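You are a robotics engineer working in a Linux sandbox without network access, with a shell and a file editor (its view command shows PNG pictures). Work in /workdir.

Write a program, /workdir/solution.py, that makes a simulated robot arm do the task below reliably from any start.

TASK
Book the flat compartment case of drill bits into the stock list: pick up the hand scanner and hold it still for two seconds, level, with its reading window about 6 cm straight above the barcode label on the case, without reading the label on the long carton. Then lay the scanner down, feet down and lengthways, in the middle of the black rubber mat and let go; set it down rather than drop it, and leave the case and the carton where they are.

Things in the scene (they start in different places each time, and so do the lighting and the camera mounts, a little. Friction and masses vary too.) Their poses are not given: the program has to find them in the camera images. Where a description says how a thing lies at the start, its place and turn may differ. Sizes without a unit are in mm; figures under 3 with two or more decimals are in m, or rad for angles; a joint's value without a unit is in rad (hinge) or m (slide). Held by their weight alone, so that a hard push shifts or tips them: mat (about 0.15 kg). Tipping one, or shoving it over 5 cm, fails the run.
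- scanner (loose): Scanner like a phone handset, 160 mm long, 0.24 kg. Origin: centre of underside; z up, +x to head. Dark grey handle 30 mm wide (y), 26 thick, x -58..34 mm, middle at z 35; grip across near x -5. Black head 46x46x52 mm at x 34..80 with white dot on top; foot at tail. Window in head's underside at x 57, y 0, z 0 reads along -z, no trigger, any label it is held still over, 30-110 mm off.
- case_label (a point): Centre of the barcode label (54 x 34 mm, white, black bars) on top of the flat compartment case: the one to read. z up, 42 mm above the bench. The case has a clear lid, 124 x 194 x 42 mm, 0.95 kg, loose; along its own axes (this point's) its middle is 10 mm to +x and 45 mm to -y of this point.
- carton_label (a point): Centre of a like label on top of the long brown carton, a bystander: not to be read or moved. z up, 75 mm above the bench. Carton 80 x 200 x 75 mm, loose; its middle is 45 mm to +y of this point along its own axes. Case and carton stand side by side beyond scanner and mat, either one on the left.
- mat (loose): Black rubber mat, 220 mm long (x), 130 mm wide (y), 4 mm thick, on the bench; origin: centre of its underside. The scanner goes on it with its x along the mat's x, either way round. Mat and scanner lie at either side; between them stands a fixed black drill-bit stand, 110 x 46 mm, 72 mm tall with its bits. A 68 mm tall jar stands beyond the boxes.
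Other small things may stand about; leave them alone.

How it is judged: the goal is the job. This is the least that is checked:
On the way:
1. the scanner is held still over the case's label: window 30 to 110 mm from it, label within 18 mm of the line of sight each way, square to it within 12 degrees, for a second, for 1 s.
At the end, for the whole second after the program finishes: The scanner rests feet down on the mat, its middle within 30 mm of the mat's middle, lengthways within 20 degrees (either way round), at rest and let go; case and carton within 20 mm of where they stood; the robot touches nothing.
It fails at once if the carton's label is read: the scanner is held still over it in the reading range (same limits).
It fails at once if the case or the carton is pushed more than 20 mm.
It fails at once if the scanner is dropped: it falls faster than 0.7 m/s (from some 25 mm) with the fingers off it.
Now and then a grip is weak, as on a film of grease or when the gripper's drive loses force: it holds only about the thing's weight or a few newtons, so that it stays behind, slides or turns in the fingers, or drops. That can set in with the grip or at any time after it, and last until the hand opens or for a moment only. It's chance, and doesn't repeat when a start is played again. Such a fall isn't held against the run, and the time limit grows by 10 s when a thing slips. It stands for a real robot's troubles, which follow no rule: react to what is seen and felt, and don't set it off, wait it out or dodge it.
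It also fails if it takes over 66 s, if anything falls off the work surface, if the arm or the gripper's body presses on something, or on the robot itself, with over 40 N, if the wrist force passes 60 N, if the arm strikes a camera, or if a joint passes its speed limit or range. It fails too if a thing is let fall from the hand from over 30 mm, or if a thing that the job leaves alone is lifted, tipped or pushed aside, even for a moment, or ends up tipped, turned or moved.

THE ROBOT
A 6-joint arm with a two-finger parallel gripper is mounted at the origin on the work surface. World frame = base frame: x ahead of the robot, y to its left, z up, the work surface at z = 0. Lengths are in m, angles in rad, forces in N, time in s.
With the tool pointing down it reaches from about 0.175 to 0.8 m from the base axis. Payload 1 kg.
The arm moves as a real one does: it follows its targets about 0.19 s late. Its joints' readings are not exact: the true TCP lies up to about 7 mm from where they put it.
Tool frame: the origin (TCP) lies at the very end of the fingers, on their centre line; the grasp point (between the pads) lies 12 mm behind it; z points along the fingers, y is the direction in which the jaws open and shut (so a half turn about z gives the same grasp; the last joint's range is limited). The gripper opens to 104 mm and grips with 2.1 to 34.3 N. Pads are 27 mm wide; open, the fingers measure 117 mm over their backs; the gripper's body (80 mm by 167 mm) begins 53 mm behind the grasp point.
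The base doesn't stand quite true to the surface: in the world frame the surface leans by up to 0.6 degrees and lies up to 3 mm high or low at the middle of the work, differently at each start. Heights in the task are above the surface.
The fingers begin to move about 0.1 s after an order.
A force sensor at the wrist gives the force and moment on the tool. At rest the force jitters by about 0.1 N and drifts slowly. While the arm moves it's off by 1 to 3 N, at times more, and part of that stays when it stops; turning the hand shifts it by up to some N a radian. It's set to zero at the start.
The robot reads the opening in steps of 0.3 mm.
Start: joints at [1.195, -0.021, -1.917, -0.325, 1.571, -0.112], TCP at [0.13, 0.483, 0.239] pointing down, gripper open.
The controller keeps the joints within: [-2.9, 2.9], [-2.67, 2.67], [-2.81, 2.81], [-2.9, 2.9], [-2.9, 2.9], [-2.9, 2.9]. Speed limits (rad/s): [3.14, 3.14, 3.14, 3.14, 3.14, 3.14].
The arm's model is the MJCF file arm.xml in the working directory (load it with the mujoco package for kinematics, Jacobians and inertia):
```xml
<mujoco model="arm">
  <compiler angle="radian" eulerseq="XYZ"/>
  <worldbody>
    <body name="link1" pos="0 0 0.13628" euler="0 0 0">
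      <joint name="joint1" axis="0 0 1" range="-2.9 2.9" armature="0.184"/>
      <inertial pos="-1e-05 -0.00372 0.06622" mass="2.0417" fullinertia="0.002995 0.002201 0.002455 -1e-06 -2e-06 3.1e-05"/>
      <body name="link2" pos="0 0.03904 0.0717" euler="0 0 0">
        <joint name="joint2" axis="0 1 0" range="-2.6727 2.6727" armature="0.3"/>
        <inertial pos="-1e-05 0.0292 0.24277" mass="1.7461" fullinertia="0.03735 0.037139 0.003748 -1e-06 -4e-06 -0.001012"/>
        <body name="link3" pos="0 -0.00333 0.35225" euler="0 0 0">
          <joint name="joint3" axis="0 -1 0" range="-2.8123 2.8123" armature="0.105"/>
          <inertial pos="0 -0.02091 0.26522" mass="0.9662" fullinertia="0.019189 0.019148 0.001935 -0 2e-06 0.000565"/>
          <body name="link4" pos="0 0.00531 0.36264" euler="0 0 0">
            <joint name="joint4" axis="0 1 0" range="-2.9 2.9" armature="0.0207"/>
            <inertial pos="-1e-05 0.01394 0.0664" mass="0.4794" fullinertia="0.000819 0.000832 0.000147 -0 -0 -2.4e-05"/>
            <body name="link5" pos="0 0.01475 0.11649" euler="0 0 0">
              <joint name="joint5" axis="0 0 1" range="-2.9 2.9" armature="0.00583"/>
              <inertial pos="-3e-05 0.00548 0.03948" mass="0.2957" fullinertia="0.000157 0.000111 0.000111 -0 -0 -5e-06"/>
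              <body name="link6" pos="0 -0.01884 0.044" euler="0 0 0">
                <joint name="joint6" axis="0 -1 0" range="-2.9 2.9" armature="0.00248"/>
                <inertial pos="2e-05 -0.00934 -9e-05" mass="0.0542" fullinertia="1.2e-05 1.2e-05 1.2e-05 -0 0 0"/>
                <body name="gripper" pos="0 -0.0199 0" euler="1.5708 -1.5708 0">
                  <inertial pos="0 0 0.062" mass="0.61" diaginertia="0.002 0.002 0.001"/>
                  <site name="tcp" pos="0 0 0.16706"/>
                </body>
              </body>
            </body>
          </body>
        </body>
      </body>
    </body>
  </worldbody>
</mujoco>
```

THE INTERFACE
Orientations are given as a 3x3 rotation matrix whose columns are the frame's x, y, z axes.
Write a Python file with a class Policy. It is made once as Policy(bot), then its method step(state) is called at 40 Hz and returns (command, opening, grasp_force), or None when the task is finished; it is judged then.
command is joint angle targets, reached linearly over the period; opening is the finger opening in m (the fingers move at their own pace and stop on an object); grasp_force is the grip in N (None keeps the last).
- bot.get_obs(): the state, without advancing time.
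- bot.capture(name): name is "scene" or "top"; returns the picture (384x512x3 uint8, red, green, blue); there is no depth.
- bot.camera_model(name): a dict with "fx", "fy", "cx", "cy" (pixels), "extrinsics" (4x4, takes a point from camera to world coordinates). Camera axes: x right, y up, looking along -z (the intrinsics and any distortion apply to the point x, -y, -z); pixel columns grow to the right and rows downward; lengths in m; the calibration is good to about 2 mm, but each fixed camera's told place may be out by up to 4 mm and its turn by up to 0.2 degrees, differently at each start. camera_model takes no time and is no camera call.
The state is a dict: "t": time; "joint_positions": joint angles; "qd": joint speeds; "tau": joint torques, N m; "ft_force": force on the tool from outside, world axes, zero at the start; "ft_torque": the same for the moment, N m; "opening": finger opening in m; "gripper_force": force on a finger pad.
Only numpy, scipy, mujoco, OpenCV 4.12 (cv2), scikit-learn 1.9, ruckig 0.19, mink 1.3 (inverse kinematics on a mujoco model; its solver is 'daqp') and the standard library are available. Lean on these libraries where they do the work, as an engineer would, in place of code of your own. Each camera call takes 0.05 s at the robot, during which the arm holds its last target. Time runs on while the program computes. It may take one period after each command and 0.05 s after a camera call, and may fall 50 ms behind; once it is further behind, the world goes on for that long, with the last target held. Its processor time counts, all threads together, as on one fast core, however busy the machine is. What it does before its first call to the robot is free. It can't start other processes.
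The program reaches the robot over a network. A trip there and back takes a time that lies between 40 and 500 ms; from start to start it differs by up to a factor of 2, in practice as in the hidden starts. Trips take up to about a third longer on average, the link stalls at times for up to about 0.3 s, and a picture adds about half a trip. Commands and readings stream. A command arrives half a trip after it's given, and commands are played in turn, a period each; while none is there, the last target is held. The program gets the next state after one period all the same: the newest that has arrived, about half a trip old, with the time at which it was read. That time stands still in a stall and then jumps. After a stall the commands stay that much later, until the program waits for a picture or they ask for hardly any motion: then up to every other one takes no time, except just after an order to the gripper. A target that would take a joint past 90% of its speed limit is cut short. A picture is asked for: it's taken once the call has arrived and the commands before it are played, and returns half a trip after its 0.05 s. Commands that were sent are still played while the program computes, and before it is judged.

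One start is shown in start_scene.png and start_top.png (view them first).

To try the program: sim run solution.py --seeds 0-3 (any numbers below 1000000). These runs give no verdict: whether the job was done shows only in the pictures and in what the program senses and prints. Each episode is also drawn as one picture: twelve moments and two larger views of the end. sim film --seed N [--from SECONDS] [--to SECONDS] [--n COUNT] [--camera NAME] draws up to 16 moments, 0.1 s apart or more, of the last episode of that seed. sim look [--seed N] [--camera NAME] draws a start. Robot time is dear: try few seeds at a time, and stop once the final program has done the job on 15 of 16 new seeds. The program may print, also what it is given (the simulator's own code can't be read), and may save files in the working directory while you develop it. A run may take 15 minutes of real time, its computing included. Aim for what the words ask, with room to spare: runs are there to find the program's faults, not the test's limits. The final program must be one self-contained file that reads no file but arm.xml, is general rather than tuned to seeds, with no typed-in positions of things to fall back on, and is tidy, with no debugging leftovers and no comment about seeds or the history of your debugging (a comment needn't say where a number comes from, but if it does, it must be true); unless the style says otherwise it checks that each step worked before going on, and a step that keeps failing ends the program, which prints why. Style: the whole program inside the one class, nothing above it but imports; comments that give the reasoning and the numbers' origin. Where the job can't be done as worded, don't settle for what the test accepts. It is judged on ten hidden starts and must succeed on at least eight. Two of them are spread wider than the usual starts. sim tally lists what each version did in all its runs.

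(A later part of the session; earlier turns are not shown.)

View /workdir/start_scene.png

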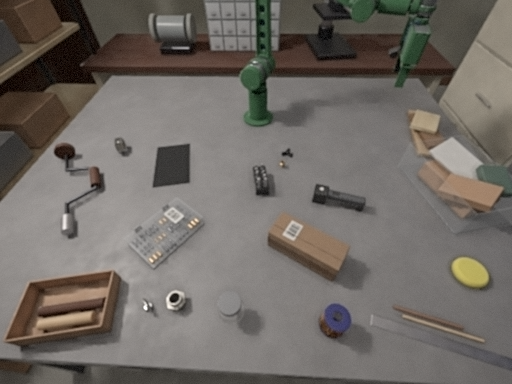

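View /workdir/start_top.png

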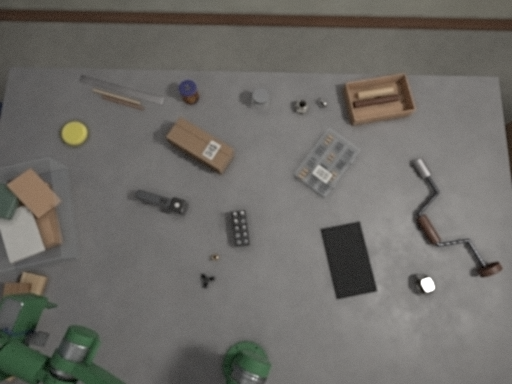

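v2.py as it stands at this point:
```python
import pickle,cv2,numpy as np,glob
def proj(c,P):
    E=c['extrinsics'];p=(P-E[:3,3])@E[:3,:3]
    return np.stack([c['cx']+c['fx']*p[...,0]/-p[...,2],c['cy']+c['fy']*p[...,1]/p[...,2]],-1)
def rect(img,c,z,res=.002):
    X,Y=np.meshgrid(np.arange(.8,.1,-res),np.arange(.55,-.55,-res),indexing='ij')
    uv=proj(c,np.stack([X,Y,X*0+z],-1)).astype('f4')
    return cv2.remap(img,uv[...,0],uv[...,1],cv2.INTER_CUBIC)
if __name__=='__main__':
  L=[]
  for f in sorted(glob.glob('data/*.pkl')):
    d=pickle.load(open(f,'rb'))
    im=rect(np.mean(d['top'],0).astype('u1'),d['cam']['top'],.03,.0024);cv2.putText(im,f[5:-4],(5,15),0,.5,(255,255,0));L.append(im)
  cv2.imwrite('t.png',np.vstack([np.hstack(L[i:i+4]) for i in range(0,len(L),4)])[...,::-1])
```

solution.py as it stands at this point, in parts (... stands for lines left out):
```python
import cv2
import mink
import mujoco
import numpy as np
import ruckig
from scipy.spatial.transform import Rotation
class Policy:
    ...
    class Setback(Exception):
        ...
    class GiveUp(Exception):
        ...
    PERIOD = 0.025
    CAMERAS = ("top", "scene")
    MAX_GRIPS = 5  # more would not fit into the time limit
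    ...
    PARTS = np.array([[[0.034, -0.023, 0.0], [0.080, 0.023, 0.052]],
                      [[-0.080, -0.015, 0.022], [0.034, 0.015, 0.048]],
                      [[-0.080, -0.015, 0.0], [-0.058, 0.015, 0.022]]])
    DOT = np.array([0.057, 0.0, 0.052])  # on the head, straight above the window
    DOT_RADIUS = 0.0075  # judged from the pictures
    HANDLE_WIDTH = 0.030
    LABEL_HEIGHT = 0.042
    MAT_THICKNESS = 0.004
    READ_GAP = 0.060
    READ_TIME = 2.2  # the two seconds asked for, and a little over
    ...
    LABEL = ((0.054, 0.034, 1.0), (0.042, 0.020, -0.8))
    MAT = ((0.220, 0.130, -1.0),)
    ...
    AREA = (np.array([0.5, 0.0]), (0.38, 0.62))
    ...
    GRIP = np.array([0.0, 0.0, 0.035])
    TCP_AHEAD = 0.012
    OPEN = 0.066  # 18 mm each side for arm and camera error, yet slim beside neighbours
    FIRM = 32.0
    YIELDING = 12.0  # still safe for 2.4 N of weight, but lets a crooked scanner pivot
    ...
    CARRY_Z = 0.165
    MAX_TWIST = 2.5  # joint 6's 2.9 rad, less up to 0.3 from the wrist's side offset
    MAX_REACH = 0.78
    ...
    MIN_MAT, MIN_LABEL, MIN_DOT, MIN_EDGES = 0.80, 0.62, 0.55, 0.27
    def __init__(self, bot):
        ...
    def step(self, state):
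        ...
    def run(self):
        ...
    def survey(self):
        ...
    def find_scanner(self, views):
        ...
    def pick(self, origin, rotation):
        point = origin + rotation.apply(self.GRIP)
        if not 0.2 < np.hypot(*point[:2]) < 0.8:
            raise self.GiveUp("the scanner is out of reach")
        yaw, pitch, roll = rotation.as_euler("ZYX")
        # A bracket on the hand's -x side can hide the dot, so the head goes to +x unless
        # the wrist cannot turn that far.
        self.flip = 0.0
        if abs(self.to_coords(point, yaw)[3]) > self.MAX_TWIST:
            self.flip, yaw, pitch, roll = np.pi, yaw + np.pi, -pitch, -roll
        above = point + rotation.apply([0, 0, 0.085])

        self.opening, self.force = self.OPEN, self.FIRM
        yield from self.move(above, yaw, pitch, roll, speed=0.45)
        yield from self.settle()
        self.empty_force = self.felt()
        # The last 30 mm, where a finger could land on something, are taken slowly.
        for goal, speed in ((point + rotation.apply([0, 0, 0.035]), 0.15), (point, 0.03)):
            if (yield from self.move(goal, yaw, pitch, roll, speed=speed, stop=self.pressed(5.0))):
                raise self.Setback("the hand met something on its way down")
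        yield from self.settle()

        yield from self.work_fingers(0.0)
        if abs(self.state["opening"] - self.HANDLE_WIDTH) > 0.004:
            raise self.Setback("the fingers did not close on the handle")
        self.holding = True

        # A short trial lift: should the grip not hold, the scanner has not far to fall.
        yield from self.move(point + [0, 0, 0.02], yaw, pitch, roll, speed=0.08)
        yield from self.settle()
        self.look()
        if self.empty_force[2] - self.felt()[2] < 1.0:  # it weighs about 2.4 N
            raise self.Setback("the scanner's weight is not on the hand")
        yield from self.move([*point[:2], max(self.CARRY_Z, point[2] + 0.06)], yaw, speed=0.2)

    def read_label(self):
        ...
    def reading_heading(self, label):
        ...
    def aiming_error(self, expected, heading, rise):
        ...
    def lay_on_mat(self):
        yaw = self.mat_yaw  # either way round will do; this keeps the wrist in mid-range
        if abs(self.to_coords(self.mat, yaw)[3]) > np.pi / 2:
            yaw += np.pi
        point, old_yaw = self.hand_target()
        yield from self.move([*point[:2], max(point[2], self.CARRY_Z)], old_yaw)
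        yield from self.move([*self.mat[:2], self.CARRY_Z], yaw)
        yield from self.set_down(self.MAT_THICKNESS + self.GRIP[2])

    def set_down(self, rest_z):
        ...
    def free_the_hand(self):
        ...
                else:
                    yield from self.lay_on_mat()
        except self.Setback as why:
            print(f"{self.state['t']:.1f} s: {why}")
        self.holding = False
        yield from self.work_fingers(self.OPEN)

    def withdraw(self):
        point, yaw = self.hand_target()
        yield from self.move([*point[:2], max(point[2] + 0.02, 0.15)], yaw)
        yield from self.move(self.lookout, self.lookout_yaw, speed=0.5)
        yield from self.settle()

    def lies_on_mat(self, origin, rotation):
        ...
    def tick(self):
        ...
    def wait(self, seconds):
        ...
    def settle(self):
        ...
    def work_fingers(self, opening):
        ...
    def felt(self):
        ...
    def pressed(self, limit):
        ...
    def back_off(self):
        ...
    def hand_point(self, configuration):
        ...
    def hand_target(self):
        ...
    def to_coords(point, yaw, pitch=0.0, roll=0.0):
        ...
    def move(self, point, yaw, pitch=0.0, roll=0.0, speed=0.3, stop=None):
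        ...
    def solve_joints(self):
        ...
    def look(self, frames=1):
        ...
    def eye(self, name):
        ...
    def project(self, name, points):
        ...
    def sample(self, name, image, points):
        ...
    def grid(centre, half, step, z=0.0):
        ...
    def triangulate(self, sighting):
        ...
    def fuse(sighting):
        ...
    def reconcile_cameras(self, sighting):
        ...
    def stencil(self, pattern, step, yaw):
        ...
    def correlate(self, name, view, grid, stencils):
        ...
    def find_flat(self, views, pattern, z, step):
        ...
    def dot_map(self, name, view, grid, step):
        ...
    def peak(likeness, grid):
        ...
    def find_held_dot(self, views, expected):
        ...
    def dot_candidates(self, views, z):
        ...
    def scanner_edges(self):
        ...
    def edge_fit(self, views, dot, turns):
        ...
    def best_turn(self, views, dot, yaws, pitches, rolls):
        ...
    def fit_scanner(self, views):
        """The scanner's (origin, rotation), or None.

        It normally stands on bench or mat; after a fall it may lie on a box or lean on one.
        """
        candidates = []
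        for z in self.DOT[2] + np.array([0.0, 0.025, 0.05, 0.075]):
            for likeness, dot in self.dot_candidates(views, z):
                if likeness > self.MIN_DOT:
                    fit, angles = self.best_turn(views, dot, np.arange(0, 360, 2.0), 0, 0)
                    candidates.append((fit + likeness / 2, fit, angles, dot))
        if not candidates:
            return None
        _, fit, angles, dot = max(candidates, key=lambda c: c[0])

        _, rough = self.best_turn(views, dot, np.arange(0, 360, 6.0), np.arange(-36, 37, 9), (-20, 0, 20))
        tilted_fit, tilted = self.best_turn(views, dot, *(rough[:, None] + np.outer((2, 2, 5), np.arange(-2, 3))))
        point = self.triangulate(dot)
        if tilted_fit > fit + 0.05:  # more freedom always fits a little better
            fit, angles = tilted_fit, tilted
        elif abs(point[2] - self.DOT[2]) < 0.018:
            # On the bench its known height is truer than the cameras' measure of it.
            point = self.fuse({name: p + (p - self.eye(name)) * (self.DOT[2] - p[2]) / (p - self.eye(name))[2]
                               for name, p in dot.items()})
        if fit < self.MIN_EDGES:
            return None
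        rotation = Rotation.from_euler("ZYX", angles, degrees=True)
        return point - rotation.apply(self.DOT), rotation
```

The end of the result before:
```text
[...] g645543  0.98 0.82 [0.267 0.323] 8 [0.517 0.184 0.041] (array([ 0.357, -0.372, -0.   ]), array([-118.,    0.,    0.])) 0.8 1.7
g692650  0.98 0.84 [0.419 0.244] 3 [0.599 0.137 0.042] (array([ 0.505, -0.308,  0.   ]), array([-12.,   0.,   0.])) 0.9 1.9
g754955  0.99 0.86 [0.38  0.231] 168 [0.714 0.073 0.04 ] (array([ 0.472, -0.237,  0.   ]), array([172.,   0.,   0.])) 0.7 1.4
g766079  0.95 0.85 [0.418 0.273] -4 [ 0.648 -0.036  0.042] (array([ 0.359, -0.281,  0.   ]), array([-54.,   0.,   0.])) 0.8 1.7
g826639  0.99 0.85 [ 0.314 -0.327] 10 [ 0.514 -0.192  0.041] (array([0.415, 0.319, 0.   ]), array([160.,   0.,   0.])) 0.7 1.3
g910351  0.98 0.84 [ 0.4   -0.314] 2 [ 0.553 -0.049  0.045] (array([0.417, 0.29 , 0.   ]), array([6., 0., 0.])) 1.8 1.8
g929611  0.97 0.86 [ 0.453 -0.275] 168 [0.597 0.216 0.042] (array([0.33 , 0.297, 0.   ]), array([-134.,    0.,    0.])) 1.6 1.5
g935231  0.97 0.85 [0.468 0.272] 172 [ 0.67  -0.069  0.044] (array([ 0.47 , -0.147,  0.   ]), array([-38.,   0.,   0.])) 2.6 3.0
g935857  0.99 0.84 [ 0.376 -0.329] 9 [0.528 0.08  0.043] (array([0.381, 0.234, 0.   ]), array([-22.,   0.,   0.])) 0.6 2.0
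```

```bash
cd /workdir; cat > ed.py <<'E'
import re
s=open('solution.py').read()
a=s.index("        yield from self.set_down(self.MAT_THICKNESS + self.GRIP[2])"); b=s.index("    def withdraw")
s=s[:a]+'''        rest_z = self.MAT_THICKNESS + self.GRIP[2]

        self.force = self.YIELDING
        yield from self.settle()
        self.rest_force = self.felt()
        if (yield from self.move([*self.mat[:2], rest_z + 0.014], yaw, speed=0.07, stop=self.pressed(4.0))):
            yield from self.roll_level(rest_z)
        yield from self.settle()
        # Arm and bench together can be about 12 mm off. That stretch is crept through, as
        # the arm runs some 0.3 s behind and was measured to push with up to 8 N per mm.
        point, _ = self.hand_target()
        if not (yield from self.move([*point[:2], rest_z - 0.018], yaw, speed=0.008, stop=self.pressed(5.0))):
            raise self.Setback("the scanner did not touch down")
        yield from self.back_off()
        self.holding = False
        yield from self.work_fingers(self.OPEN)

    def roll_level(self, rest_z):
        """An early touch means that the heavy head hangs down.

        The hand follows an arc round the head's front corner, so that the scanner turns
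        level in the fingers without shoving the mat.
        """
        point, yaw = self.hand_target()
        corner = np.array([self.PARTS[0, 1, 0] - self.GRIP[0], self.GRIP[2]])
        arm = np.linalg.norm(corner)
        ahead = np.array([np.cos(yaw - self.flip), np.sin(yaw - self.flip), 0.0])
        first, last = np.arcsin(np.clip((corner[1] + np.array([point[2] - rest_z, 0.012])) / arm, 0, 1))
        for angle in np.linspace(first, last, 4)[1:]:
            shift = ahead * (np.cos(first) - np.cos(angle)) + [0, 0, np.sin(angle) - np.sin(first)]
            if (yield from self.move(point + arm * shift, yaw, speed=0.06, stop=self.pressed(30.0))):
                return

    def free_the_hand(self):
        """After a setback. A scanner still held goes onto the mat, a spot known to be clear."""
        try:
            if self.holding:
                yield from self.lay_on_mat()
        except self.Setback as why:
            print(f"{self.state['t']:.1f} s: {why}")
        self.holding = False
        yield from self.work_fingers(self.OPEN)

'''+s[b:]
s=s.replace('empty_force','rest_force')
s=s.replace('''            raise self.Setback("the scanner's weight''','''            yield from self.move(point, yaw, pitch, roll, speed=0.02, stop=self.pressed(5.0))
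            self.holding = False
            raise self.Setback("the scanner's weight''')
s=s.replace('''        if tilted_fit > fit + 0.05:  # more freedom always fits a little better
''','''        # More freedom always fits a little better, so a slight gain or tilt is not believed.
        if tilted_fit > fit + 0.05 and (abs(tilted[1]) > 6 or abs(tilted[2]) > 12):
''')
open('solution.py','w').write(s)
E
python ed.py
cat > wrap.txt <<'E'

import pickle
Base=Policy
class Policy(Base):
    def __init__(s,bot):
        super().__init__(bot); s.log=[]; s.shots=[]; s.notes=[]
    def where(s):
        g=s.job; n=[]
        while g is not None: n.append(g.gi_code.co_name); g=g.gi_yieldfrom
        return '/'.join(n[1:-1])
    def step(s,st):
        try: r=super().step(st)
        except Exception:
            s.save(); raise
        if r is None: s.save(); return None
        s.log.append((s.where(),dict(st),s.hand_target(),s.force))
        return s.inject(r,st)
    def inject(s,r,st): return r
    def save(s):
        k='%06d'%(abs(s.bot.camera_model('top')['extrinsics'][0,3]*1e9)%1e6); print('id',k)
        pickle.dump((s.log,s.shots,s.cameras),open(f'logs/{k}.pkl','wb'))
    def look(s,frames=1):
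        v=super().look(frames); s.shots.append((s.state['t'],{n:v[n].astype('u1') for n in v},s.hand_target())); return v
    def aiming_error(s,*a):
        m=super().aiming_error(*a); print('  t %.1f miss'%s.state['t'],(m*1000).round(1),'cams',s.nd,'pitch',s.pp); return m
    def find_held_dot(s,*a):
        d=super().find_held_dot(*a); s.nd=len(d); return d
    def edge_fit(s,*a):
        f=super().edge_fit(*a); s.pp=(int(f.argmax())*2-20,round(float(f.max()),2)); return f
    def fit_scanner(s,v):
        r=super().fit_scanner(v)
        if r: print('  t %.1f scanner'%s.state['t'],r[0].round(3),r[1].as_euler('ZYX',True).round(),'off mat',((r[0]-s.mat)*1000).round()[:2],round(np.degrees(s.mat_yaw)))
        return r
E
rm logs/*; cat solution.py wrap.txt > dev.py; sim run dev.py --seeds 4-11 | grep -v drawn
```

```text
seed 4: ran (55.88 s, 1.62 s of it while the program computed)
  peaks (forces smoothed over 0.04 s; joint_speed as a share of its limit): {'wrist_N': 14.97, 'joint_speed': 0.52}
  printed:
      t 0.0 scanner [ 0.356 -0.243  0.   ] [-164.    0.    0.] off mat [-152. -500.] 171
      t 13.0 miss [-6.2 -6.9  4. ] cams 2 pitch (-4, 0.28)
      t 14.6 miss [-0.4 -0.8 -4.8] cams 2 pitch (-6, 0.29)
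    15.6 s: the scanner has tipped by -12 degrees in the fingers
      t 27.4 scanner [0.501 0.262 0.   ] [-10.   0.   0.] off mat [-7.  4.] 171
      t 38.2 miss [-1.7  0.4  4. ] cams 2 pitch (-4, 0.31)
      t 39.2 miss [-0.5  0.2 -1. ] cams 2 pitch (-6, 0.31)
      t 41.7 miss [ 0.  -0.1 -0.3] cams 2 pitch (-6, 0.31)
      t 53.8 scanner [0.509 0.261 0.   ] [-10.   0.   0.] off mat [1. 3.] 171
    Done: the label was read and the scanner lies on the mat.
    id 014573
seed 5: stopped at 66.00 s: out of time (66.0 s, 1.76 s of it while the program computed)
  peaks (forces smoothed over 0.04 s; joint_speed as a share of its limit): {'wrist_N': 14.83, 'joint_speed': 0.53}
  printed:
      t 0.0 scanner [0.421 0.118 0.   ] [148.   0.   0.] off mat [-71. 381.] 167
    13.2 s: the scanner has tipped by -10 degrees in the fingers
      t 26.4 scanner [ 0.494 -0.265  0.   ] [-14.   0.   0.] off mat [ 2. -1.] 167
    38.6 s: the scanner has tipped by -8 degrees in the fingers
      t 51.7 scanner [ 0.493 -0.263  0.   ] [-14.   0.   0.] off mat [ 1. -0.] 167
    63.4 s: the scanner has tipped by -10 degrees in the fingers
seed 6: ran (27.29 s, 1.53 s of it while the program computed)
  peaks (forces smoothed over 0.04 s; joint_speed as a share of its limit): {'wrist_N': 6.03, 'joint_speed': 0.39}
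  printed:
      t 0.0 scanner [ 0.359 -0.281  0.   ] [-54.   0.   0.] off mat [ -58. -554.] -4
      t 11.5 miss [-0.8  3.2  1.7] cams 2 pitch (0, 0.32)
      t 13.9 miss [-0.9  3.2  1.4] cams 2 pitch (0, 0.32)
      t 25.0 scanner [0.412 0.276 0.   ] [-4.  0.  0.] off mat [-6.  3.] -4
    Done: the label was read and the scanner lies on the mat.
    id 766079
seed 7: stopped at 66.00 s: out of time (66.0 s, 3.07 s of it while the program computed)
  peaks (forces smoothed over 0.04 s; joint_speed as a share of its limit): {'wrist_N': 14.43, 'joint_speed': 0.57}
  printed:
      t 0.0 scanner [0.381 0.234 0.   ] [-22.   0.   0.] off mat [  6. 563.] 9
      t 9.7 miss [-0.2 -0.9  2.9] cams 2 pitch (0, 0.19)
      t 12.1 miss [-0.3 -1.2  2.7] cams 2 pitch (0, 0.2)
      t 25.4 scanner [ 0.389 -0.335 -0.005] [ 12. -11.  -5.] off mat [14. -6.] 9
      t 45.6 scanner [ 0.376 -0.347  0.007] [  8.  -2. -20.] off mat [  1. -19.] 9
    52.9 s: the fingers did not close on the handle
      t 57.6 scanner [ 0.378 -0.357  0.006] [  6.  -4. -25.] off mat [  3. -28.] 9
    64.2 s: the fingers did not close on the handle
seed 8: ran (29.68 s, 1.2 s of it while the program computed)
  peaks (forces smoothed over 0.04 s; joint_speed as a share of its limit): {'wrist_N': 11.53, 'joint_speed': 0.53}
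  printed:
      t 0.0 scanner [ 0.381 -0.183  0.   ] [102.   0.   0.] off mat [ -13. -411.] -4
      t 12.6 miss [ 6.4 -2.8  3.7] cams 2 pitch (-2, 0.25)
      t 14.0 miss [-0.2  0.4 -0.5] cams 2 pitch (-2, 0.26)
      t 16.5 miss [-0.1  0.  -0.3] cams 2 pitch (-2, 0.25)
      t 27.4 scanner [0.401 0.228 0.   ] [-4.  0.  0.] off mat [ 7. -0.] -4
    Done: the label was read and the scanner lies on the mat.
    id 370128
seed 9: ran (72.88 s, 1.66 s of it while the program computed)
  peaks (forces smoothed over 0.04 s; joint_speed as a share of its limit): {'wrist_N': 21.26, 'joint_speed': 0.4}
  printed:
      t 0.0 scanner [0.415 0.358 0.   ] [100.   0.   0.] off mat [ 96. 718.] 12
      t 10.7 miss [2.4 0.1 0.4] cams 2 pitch (6, 0.26)
    13.2 s: the scanner has tipped by -8 degrees in the fingers
      t 24.6 scanner [ 0.319 -0.36   0.   ] [10.  0.  0.] off mat [-0. -1.] 12
      t 35.8 miss [1.7 1.2 7.6] cams 2 pitch (2, 0.26)
      t 36.9 miss [ 0.1  0.2 -0.2] cams 2 pitch (-6, 0.25)
      t 39.4 miss [ 0.   0.1 -0.3] cams 2 pitch (-6, 0.24)
      t 51.7 scanner [ 0.338 -0.363 -0.006] [ 16. -14.  -5.] off mat [18. -4.] 12
      t 70.9 scanner [ 0.305 -0.362  0.   ] [10.  0.  0.] off mat [-15.  -3.] 12
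    Done: the label was read and the scanner lies on the mat.
    id 441291
seed 10: ran (26.97 s, 0.9 s of it while the program computed)
  peaks (forces smoothed over 0.04 s; joint_speed as a share of its limit): {'wrist_N': 10.54, 'joint_speed': 0.5}
  printed:
      t 0.0 scanner [ 0.365 -0.358  0.   ] [12.  0.  0.] off mat [-118. -639.] 10
      t 11.5 miss [ 0.3 -0.6  0.8] cams 2 pitch (4, 0.24)
      t 14.0 miss [ 0.3 -0.6  0.7] cams 2 pitch (6, 0.22)
      t 24.9 scanner [0.484 0.285 0.   ] [10.  0.  0.] off mat [1. 5.] 10
    Done: the label was read and the scanner lies on the mat.
    id 138546
seed 11: ran (45.06 s, 1.01 s of it while the program computed)
  peaks (forces smoothed over 0.04 s; joint_speed as a share of its limit): {'wrist_N': 16.68, 'joint_speed': 0.47}
  printed:
      t 0.0 scanner [ 0.36 -0.3   0.  ] [-10.   0.   0.] off mat [-111. -575.] 170
      t 11.1 miss [-0.8  0.1 -2.7] cams 2 pitch (0, 0.34)
      t 13.7 miss [-0.8  0.4 -2.6] cams 2 pitch (0, 0.35)
      t 25.5 scanner [ 0.483  0.279 -0.004] [-12. -11.   5.] off mat [12.  4.] 170
      t 43.2 scanner [0.466 0.276 0.   ] [-10.   0.   0.] off mat [-5.  1.] 170
    Done: the label was read and the scanner lies on the mat.
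    id 510457
8 run
```

```bash
cd /workdir; cat > sh.py <<'E'
import pickle,sys,numpy as np,cv2
from v2 import proj
T=[]
for k in sys.argv[1:]:
    log,shots,cams=pickle.load(open(f'logs/{k}.pkl','rb'))
    last=None
    for t,c,(p,y) in shots[1:]:
        if p[2]>.2:
            p=[l[2][0] for l in log if l[1]['t']<t and l[2][0][2]<.11][-1]
        r=[]
        for n in('top','scene'):
            u,v=proj(cams[n],p);r.append(cv2.resize(cv2.getRectSubPix(c[n],(110,110),(u,v)),(250,250),interpolation=cv2.INTER_CUBIC))
        im=(np.hstack(r)*1.6).clip(0,255).astype('u1');cv2.putText(im,f'{k} {t:.1f}',(3,14),0,.5,(255,255,0));T.append(im)
T+=[T[0]*0]*(-len(T)%4)
cv2.imwrite('t.png',np.vstack([np.hstack(T[i:i+4]) for i in range(0,len(T),4)])[...,::-1])
E
python sh.py 014573 441291 510457; ls pics
```

View /workdir/t.png

```text
film_32_0.png
film_32_1.png
film_32_2.png
film_32_3.png
film_40_10.png
film_40_11.png
film_40_4.png
film_40_5.png
film_40_6.png
film_40_7.png
film_40_8.png
film_40_9.png
look_1.png
look_2.png
```

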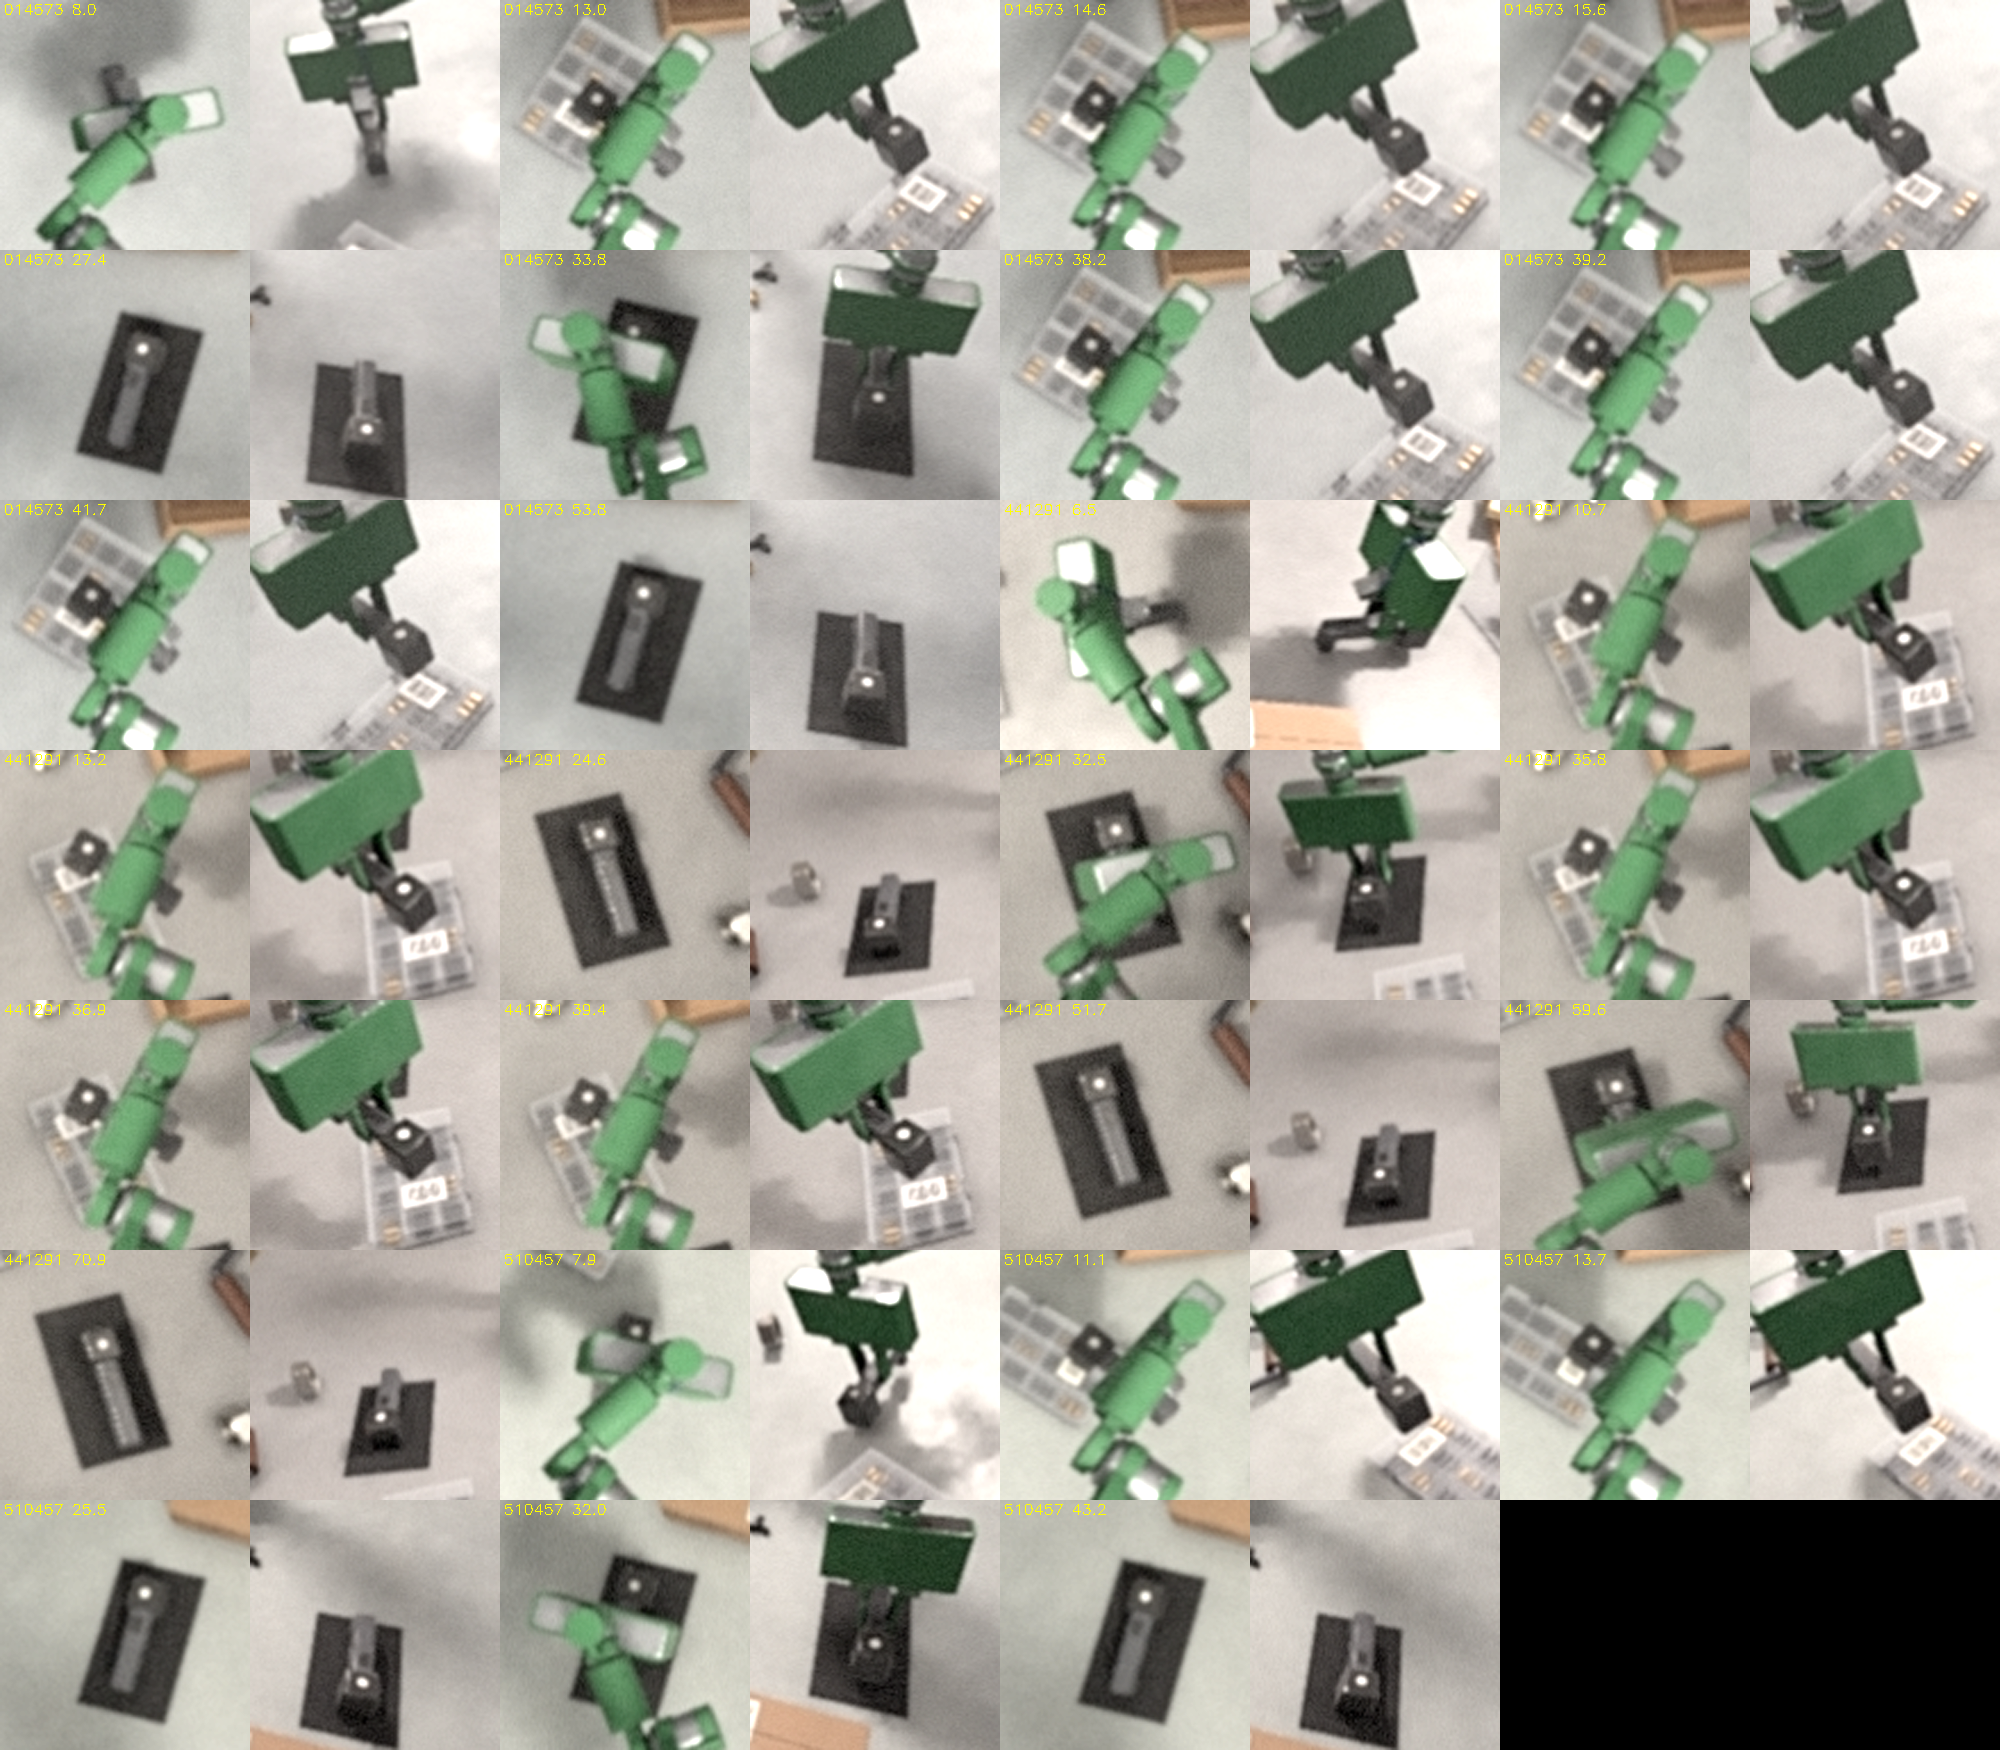

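```bash
cd /workdir; cat > lg.py <<'E'
import pickle,sys,numpy as np
np.set_printoptions(precision=3,suppress=True,linewidth=200)
log,shots,cams=pickle.load(open(f'logs/{sys.argv[1]}.pkl','rb'))
a,b,n=(float(sys.argv[2]),float(sys.argv[3]),int(sys.argv[4])) if len(sys.argv)>2 else (0,0,1)
for i,(w,st,(p,y),F) in enumerate(log):
    if (b==0 and (i==len(log)-1 or log[i+1][0]!=w)) or (a<=st['t']<b and i%n==0):
        print(w[-34:].ljust(34),'%.2f'%st['t'],p,st['ft_force'].round(1),st['ft_torque'],'%.4f %.1f/%.0f'%(st['opening'],st['gripper_force'],F))
E
python lg.py 441291; python - <<'E'
import pickle,glob,numpy as np
for f in glob.glob('/workdir/logs/*'):
    log=pickle.load(open(f,'rb'))[0]
    L=[l for l in log if l[0].startswith('read')]
    print(f,min(l[1]['gripper_force'] for l in L),min(l[1]['opening'] for l in L),max(l[1]['opening'] for l in L))
E
```

```text
pick/move                          2.07 [0.415 0.358 0.12 ] [ 1.2  0.3 -0.5] [-0.02  -0.038 -0.009] 0.0661 0.0/32
pick/settle                        2.61 [0.415 0.358 0.12 ] [-0.2  0.2 -0.4] [-0.008  0.01  -0.007] 0.0661 0.0/32
pick/move                          4.54 [0.415 0.358 0.035] [-0.1 -0.   0. ] [-0.006  0.015 -0.001] 0.0661 0.0/32
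pick/settle                        4.93 [0.415 0.358 0.035] [-0.1 -0.   0. ] [-0.008  0.009 -0.012] 0.0661 0.0/32
pick/work_fingers                  5.47 [0.415 0.358 0.035] [ 0.3 -0.1 -0.1] [-0.024  0.063  0.001] 0.0298 31.9/32
pick/move                          5.92 [0.415 0.358 0.055] [-0.3  0.2 -3.4] [-0.01  -0.003 -0.004] 0.0298 31.9/32
pick/settle                        6.45 [0.415 0.358 0.055] [-0.1 -0.2 -3.4] [-0.025 -0.002 -0.001] 0.0298 31.9/32
pick/move                          7.63 [0.415 0.358 0.165] [-0.7  0.4 -2.9] [-0.024 -0.001 -0.004] 0.0298 31.9/32
read_label/move                    10.19 [ 0.583 -0.237  0.137] [-0.1 -0.3 -3.1] [-0.014  0.025  0.014] 0.0298 31.9/32
read_label/settle                  10.64 [ 0.583 -0.237  0.137] [-0.1 -0.3 -3.2] [-0.025  0.011  0.002] 0.0298 31.9/32
read_label/wait                    13.14 [ 0.583 -0.237  0.137] [-0.2 -0.4 -3. ] [-0.025  0.013  0.011] 0.0298 31.9/32
free_the_hand/lay_on_mat/move      15.12 [ 0.319 -0.359  0.165] [-1.3 -0.  -3.1] [-0.041  0.126  0.013] 0.0298 31.9/32
free_the_hand/lay_on_mat/settle    15.57 [ 0.319 -0.359  0.165] [-0.2 -0.5 -3.2] [-0.02   0.028  0.014] 0.0300 12.0/12
free_the_hand/lay_on_mat/move      17.37 [ 0.319 -0.359  0.053] [-0.2 -0.9 -2.9] [-0.006  0.016  0.004] 0.0300 12.0/12
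free_the_hand/lay_on_mat/settle    17.88 [ 0.319 -0.359  0.053] [-0.2 -0.3 -2.9] [-0.006  0.028  0.018] 0.0300 12.0/12
free_the_hand/lay_on_mat/move      19.52 [ 0.319 -0.359  0.04 ] [-0.   0.1 -1.2] [ 0.129  0.137 -0.029] 0.0300 12.0/12
_the_hand/lay_on_mat/back_off/move 19.75 [ 0.319 -0.359  0.043] [-9.6 10.7 16.1] [ 2.145  1.778 -0.071] 0.0300 12.0/12
_the_hand/lay_on_mat/back_off/wait 19.93 [ 0.319 -0.359  0.043] [-4.3  4.8  7.7] [ 0.987  0.857 -0.082] 0.0300 12.0/12
e_the_hand/lay_on_mat/work_fingers 20.58 [ 0.319 -0.359  0.043] [-0.4 -0.4  0. ] [-0.008 -0.013  0.017] 0.0661 0.0/12
free_the_hand/work_fingers         20.81 [ 0.319 -0.359  0.043] [-0.3 -0.6 -0.2] [-0.    -0.022  0.014] 0.0661 0.0/12
withdraw/move                      24.17 [0.129 0.482 0.249] [-0.9 -0.1 -0.2] [0.02  0.042 0.   ] 0.0661 0.0/12
withdraw/settle                    24.62 [0.129 0.482 0.249] [-0.2 -0.5 -0.3] [-0.002  0.001  0.011] 0.0661 0.0/12
pick/move                          27.93 [ 0.319 -0.36   0.12 ] [-1.4 -1.1 -0.7] [-0.046  0.017  0.009] 0.0661 0.0/32
pick/settle                        28.71 [ 0.319 -0.36   0.12 ] [-0.2 -0.2  0. ] [-0.004 -0.006  0.016] 0.0661 0.0/32
pick/move                          30.63 [ 0.319 -0.36   0.035] [ 0.2 -0.6 -0.2] [ 0.001 -0.016  0.009] 0.0661 0.0/32
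pick/settle                        31.03 [ 0.319 -0.36   0.035] [-0.3 -0.2 -0.3] [ 0.003 -0.007  0.007] 0.0661 0.0/32
pick/work_fingers                  31.56 [ 0.319 -0.36   0.035] [-0.8  0.2  1.2] [0.127 0.024 0.016] 0.0300 31.7/32
pick/move                          32.00 [ 0.319 -0.36   0.055] [-0.1 -0.8 -3.1] [-0.042  0.002  0.011] 0.0300 31.7/32
pick/settle                        32.48 [ 0.319 -0.36   0.055] [-0.4 -0.3 -3.2] [-0.02   0.016  0.006] 0.0300 31.7/32
pick/move                          33.67 [ 0.319 -0.36   0.165] [-0.  -0.1 -2.9] [-0.011  0.023  0.003] 0.0300 31.7/32
read_label/move                    35.38 [ 0.583 -0.237  0.137] [ 0.2 -0.3 -3.3] [-0.002  0.006 -0.003] 0.0300 31.7/32
read_label/settle                  35.79 [ 0.583 -0.237  0.137] [-0.3 -0.1 -3.1] [-0.026  0.019  0.014] 0.0300 31.7/32
read_label/move                    36.43 [ 0.582 -0.238  0.129] [-0.2 -0.5 -2.9] [-0.022  0.008 -0.002] 0.0300 31.7/32
read_label/settle                  36.84 [ 0.582 -0.238  0.129] [-0.2 -0.1 -3.3] [-0.033  0.026 -0.001] 0.0300 31.7/32
read_label/wait                    39.33 [ 0.582 -0.238  0.129] [-0.1 -0.1 -3.2] [-0.023  0.02  -0.004] 0.0300 31.7/32
lay_on_mat/move                    41.34 [ 0.319 -0.359  0.165] [-1.1 -0.8 -4.2] [-0.049  0.114  0.005] 0.0300 31.7/32
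lay_on_mat/settle                  41.92 [ 0.319 -0.359  0.165] [-0.3 -0.3 -3.1] [-0.011  0.018  0.012] 0.0300 11.9/12
lay_on_mat/move                    43.72 [ 0.319 -0.359  0.053] [-1.1 -0.4 -3.3] [-0.009  0.02   0.01 ] 0.0300 11.9/12
lay_on_mat/settle                  44.19 [ 0.319 -0.359  0.053] [-0.3 -0.5 -3.4] [-0.011  0.01   0.003] 0.0300 11.9/12
lay_on_mat/move                    46.78 [ 0.319 -0.359  0.032] [-1.  -0.6 -1.6] [-0.013  0.053  0.02 ] 0.0300 11.9/12
lay_on_mat/back_off/move           47.02 [ 0.319 -0.359  0.035] [-10.    9.1  15.3] [2.174 1.488 0.194] 0.0300 12.1/12
lay_on_mat/back_off/wait           47.19 [ 0.319 -0.359  0.035] [-5.3  3.8  8. ] [1.101 0.741 0.185] 0.0300 12.0/12
lay_on_mat/work_fingers            47.90 [ 0.319 -0.359  0.035] [-0.5 -0.4 -0. ] [-0.015 -0.015  0.015] 0.0661 0.0/12
withdraw/move                      51.27 [0.129 0.482 0.249] [ 0.3  0.3 -0.5] [0.016 0.04  0.007] 0.0661 0.0/12
withdraw/settle                    51.67 [0.129 0.482 0.249] [-0.2 -0.1 -0.2] [-0.004 -0.004 -0.007] 0.0661 0.0/12
pick/move                          55.16 [ 0.307 -0.361  0.11 ] [-0.7 -1.4 -0.7] [-0.027  0.132 -0.   ] 0.0661 0.0/32
pick/settle                        55.55 [ 0.307 -0.361  0.11 ] [-0.1 -0.3 -0.3] [-0.005  0.115  0.016] 0.0661 0.0/32
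pick/move                          57.42 [ 0.329 -0.362  0.028] [-0.4 -0.6  0.1] [0.    0.112 0.007] 0.0661 0.0/32
pick/settle                        57.92 [ 0.329 -0.362  0.028] [-0.5 -0.4 -0.2] [0.005 0.108 0.01 ] 0.0661 0.0/32
pick/work_fingers                  58.62 [ 0.329 -0.362  0.028] [-0.4  0.4  0.1] [0.154 0.081 0.053] 0.0298 32.0/32
pick/move                          59.07 [ 0.329 -0.362  0.048] [ 0.1 -0.2 -2.4] [0.031 0.224 0.022] 0.0298 32.0/32
pick/settle                        59.56 [ 0.329 -0.362  0.048] [-0.6 -0.6 -3.4] [0.006 0.246 0.011] 0.0298 32.0/32
pick/move                          60.80 [ 0.329 -0.362  0.165] [-0.4 -1.  -1.4] [-0.048  0.017  0.005] 0.0298 32.0/32
lay_on_mat/move                    61.25 [ 0.319 -0.359  0.165] [-0.1 -0.4 -3.8] [ 0.006 -0.003  0.011] 0.0298 32.0/32
lay_on_mat/settle                  61.85 [ 0.319 -0.359  0.165] [ 0.  -0.5 -3.2] [-0.007  0.008 -0.003] 0.0300 12.0/12
lay_on_mat/move                    63.66 [ 0.319 -0.359  0.053] [-0.6 -0.2 -2.6] [-0.01  0.    0.01] 0.0300 12.0/12
lay_on_mat/settle                  64.09 [ 0.319 -0.359  0.053] [-0.4 -0.5 -3.2] [-0.009 -0.009  0.021] 0.0300 12.0/12
lay_on_mat/move                    65.88 [ 0.319 -0.359  0.039] [-2.9  0.5  0.6] [0.291 0.273 0.111] 0.0300 12.0/12
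lay_on_mat/back_off/move           66.03 [ 0.319 -0.359  0.042] [-3.9  0.5  1.2] [0.222 0.424 0.086] 0.0300 12.0/12
lay_on_mat/back_off/wait           66.30 [ 0.319 -0.359  0.042] [-3.4 -1.3  1.5] [-0.139  0.293  0.001] 0.0300 12.0/12
lay_on_mat/work_fingers            66.98 [ 0.319 -0.359  0.042] [-0.5 -0.4 -0.5] [-0.007 -0.01   0.015] 0.0661 0.0/12
withdraw/move                      70.33 [0.129 0.482 0.249] [ 0.4  0.3 -0.7] [-0.003 -0.016  0.006] 0.0661 0.0/12
withdraw/settle                    70.88 [0.129 0.482 0.249] [-0.1 -0.2 -0.2] [ 0.006 -0.001  0.   ] 0.0661 0.0/12
/workdir/logs/510457.pkl 31.99414372444153 0.029757000000000002 0.029757000000000002
/workdir/logs/441291.pkl 31.722736358642578 0.029757000000000002 0.03003
/workdir/logs/014573.pkl 20.6779682636261 0.029757000000000002 0.03003
/workdir/logs/138546.pkl 31.936270594596863 0.029757000000000002 0.029757000000000002
/workdir/logs/370128.pkl 31.377063989639282 0.030303000000000004 0.030303000000000004
/workdir/logs/766079.pkl 31.688173413276672 0.03003 0.03003
```

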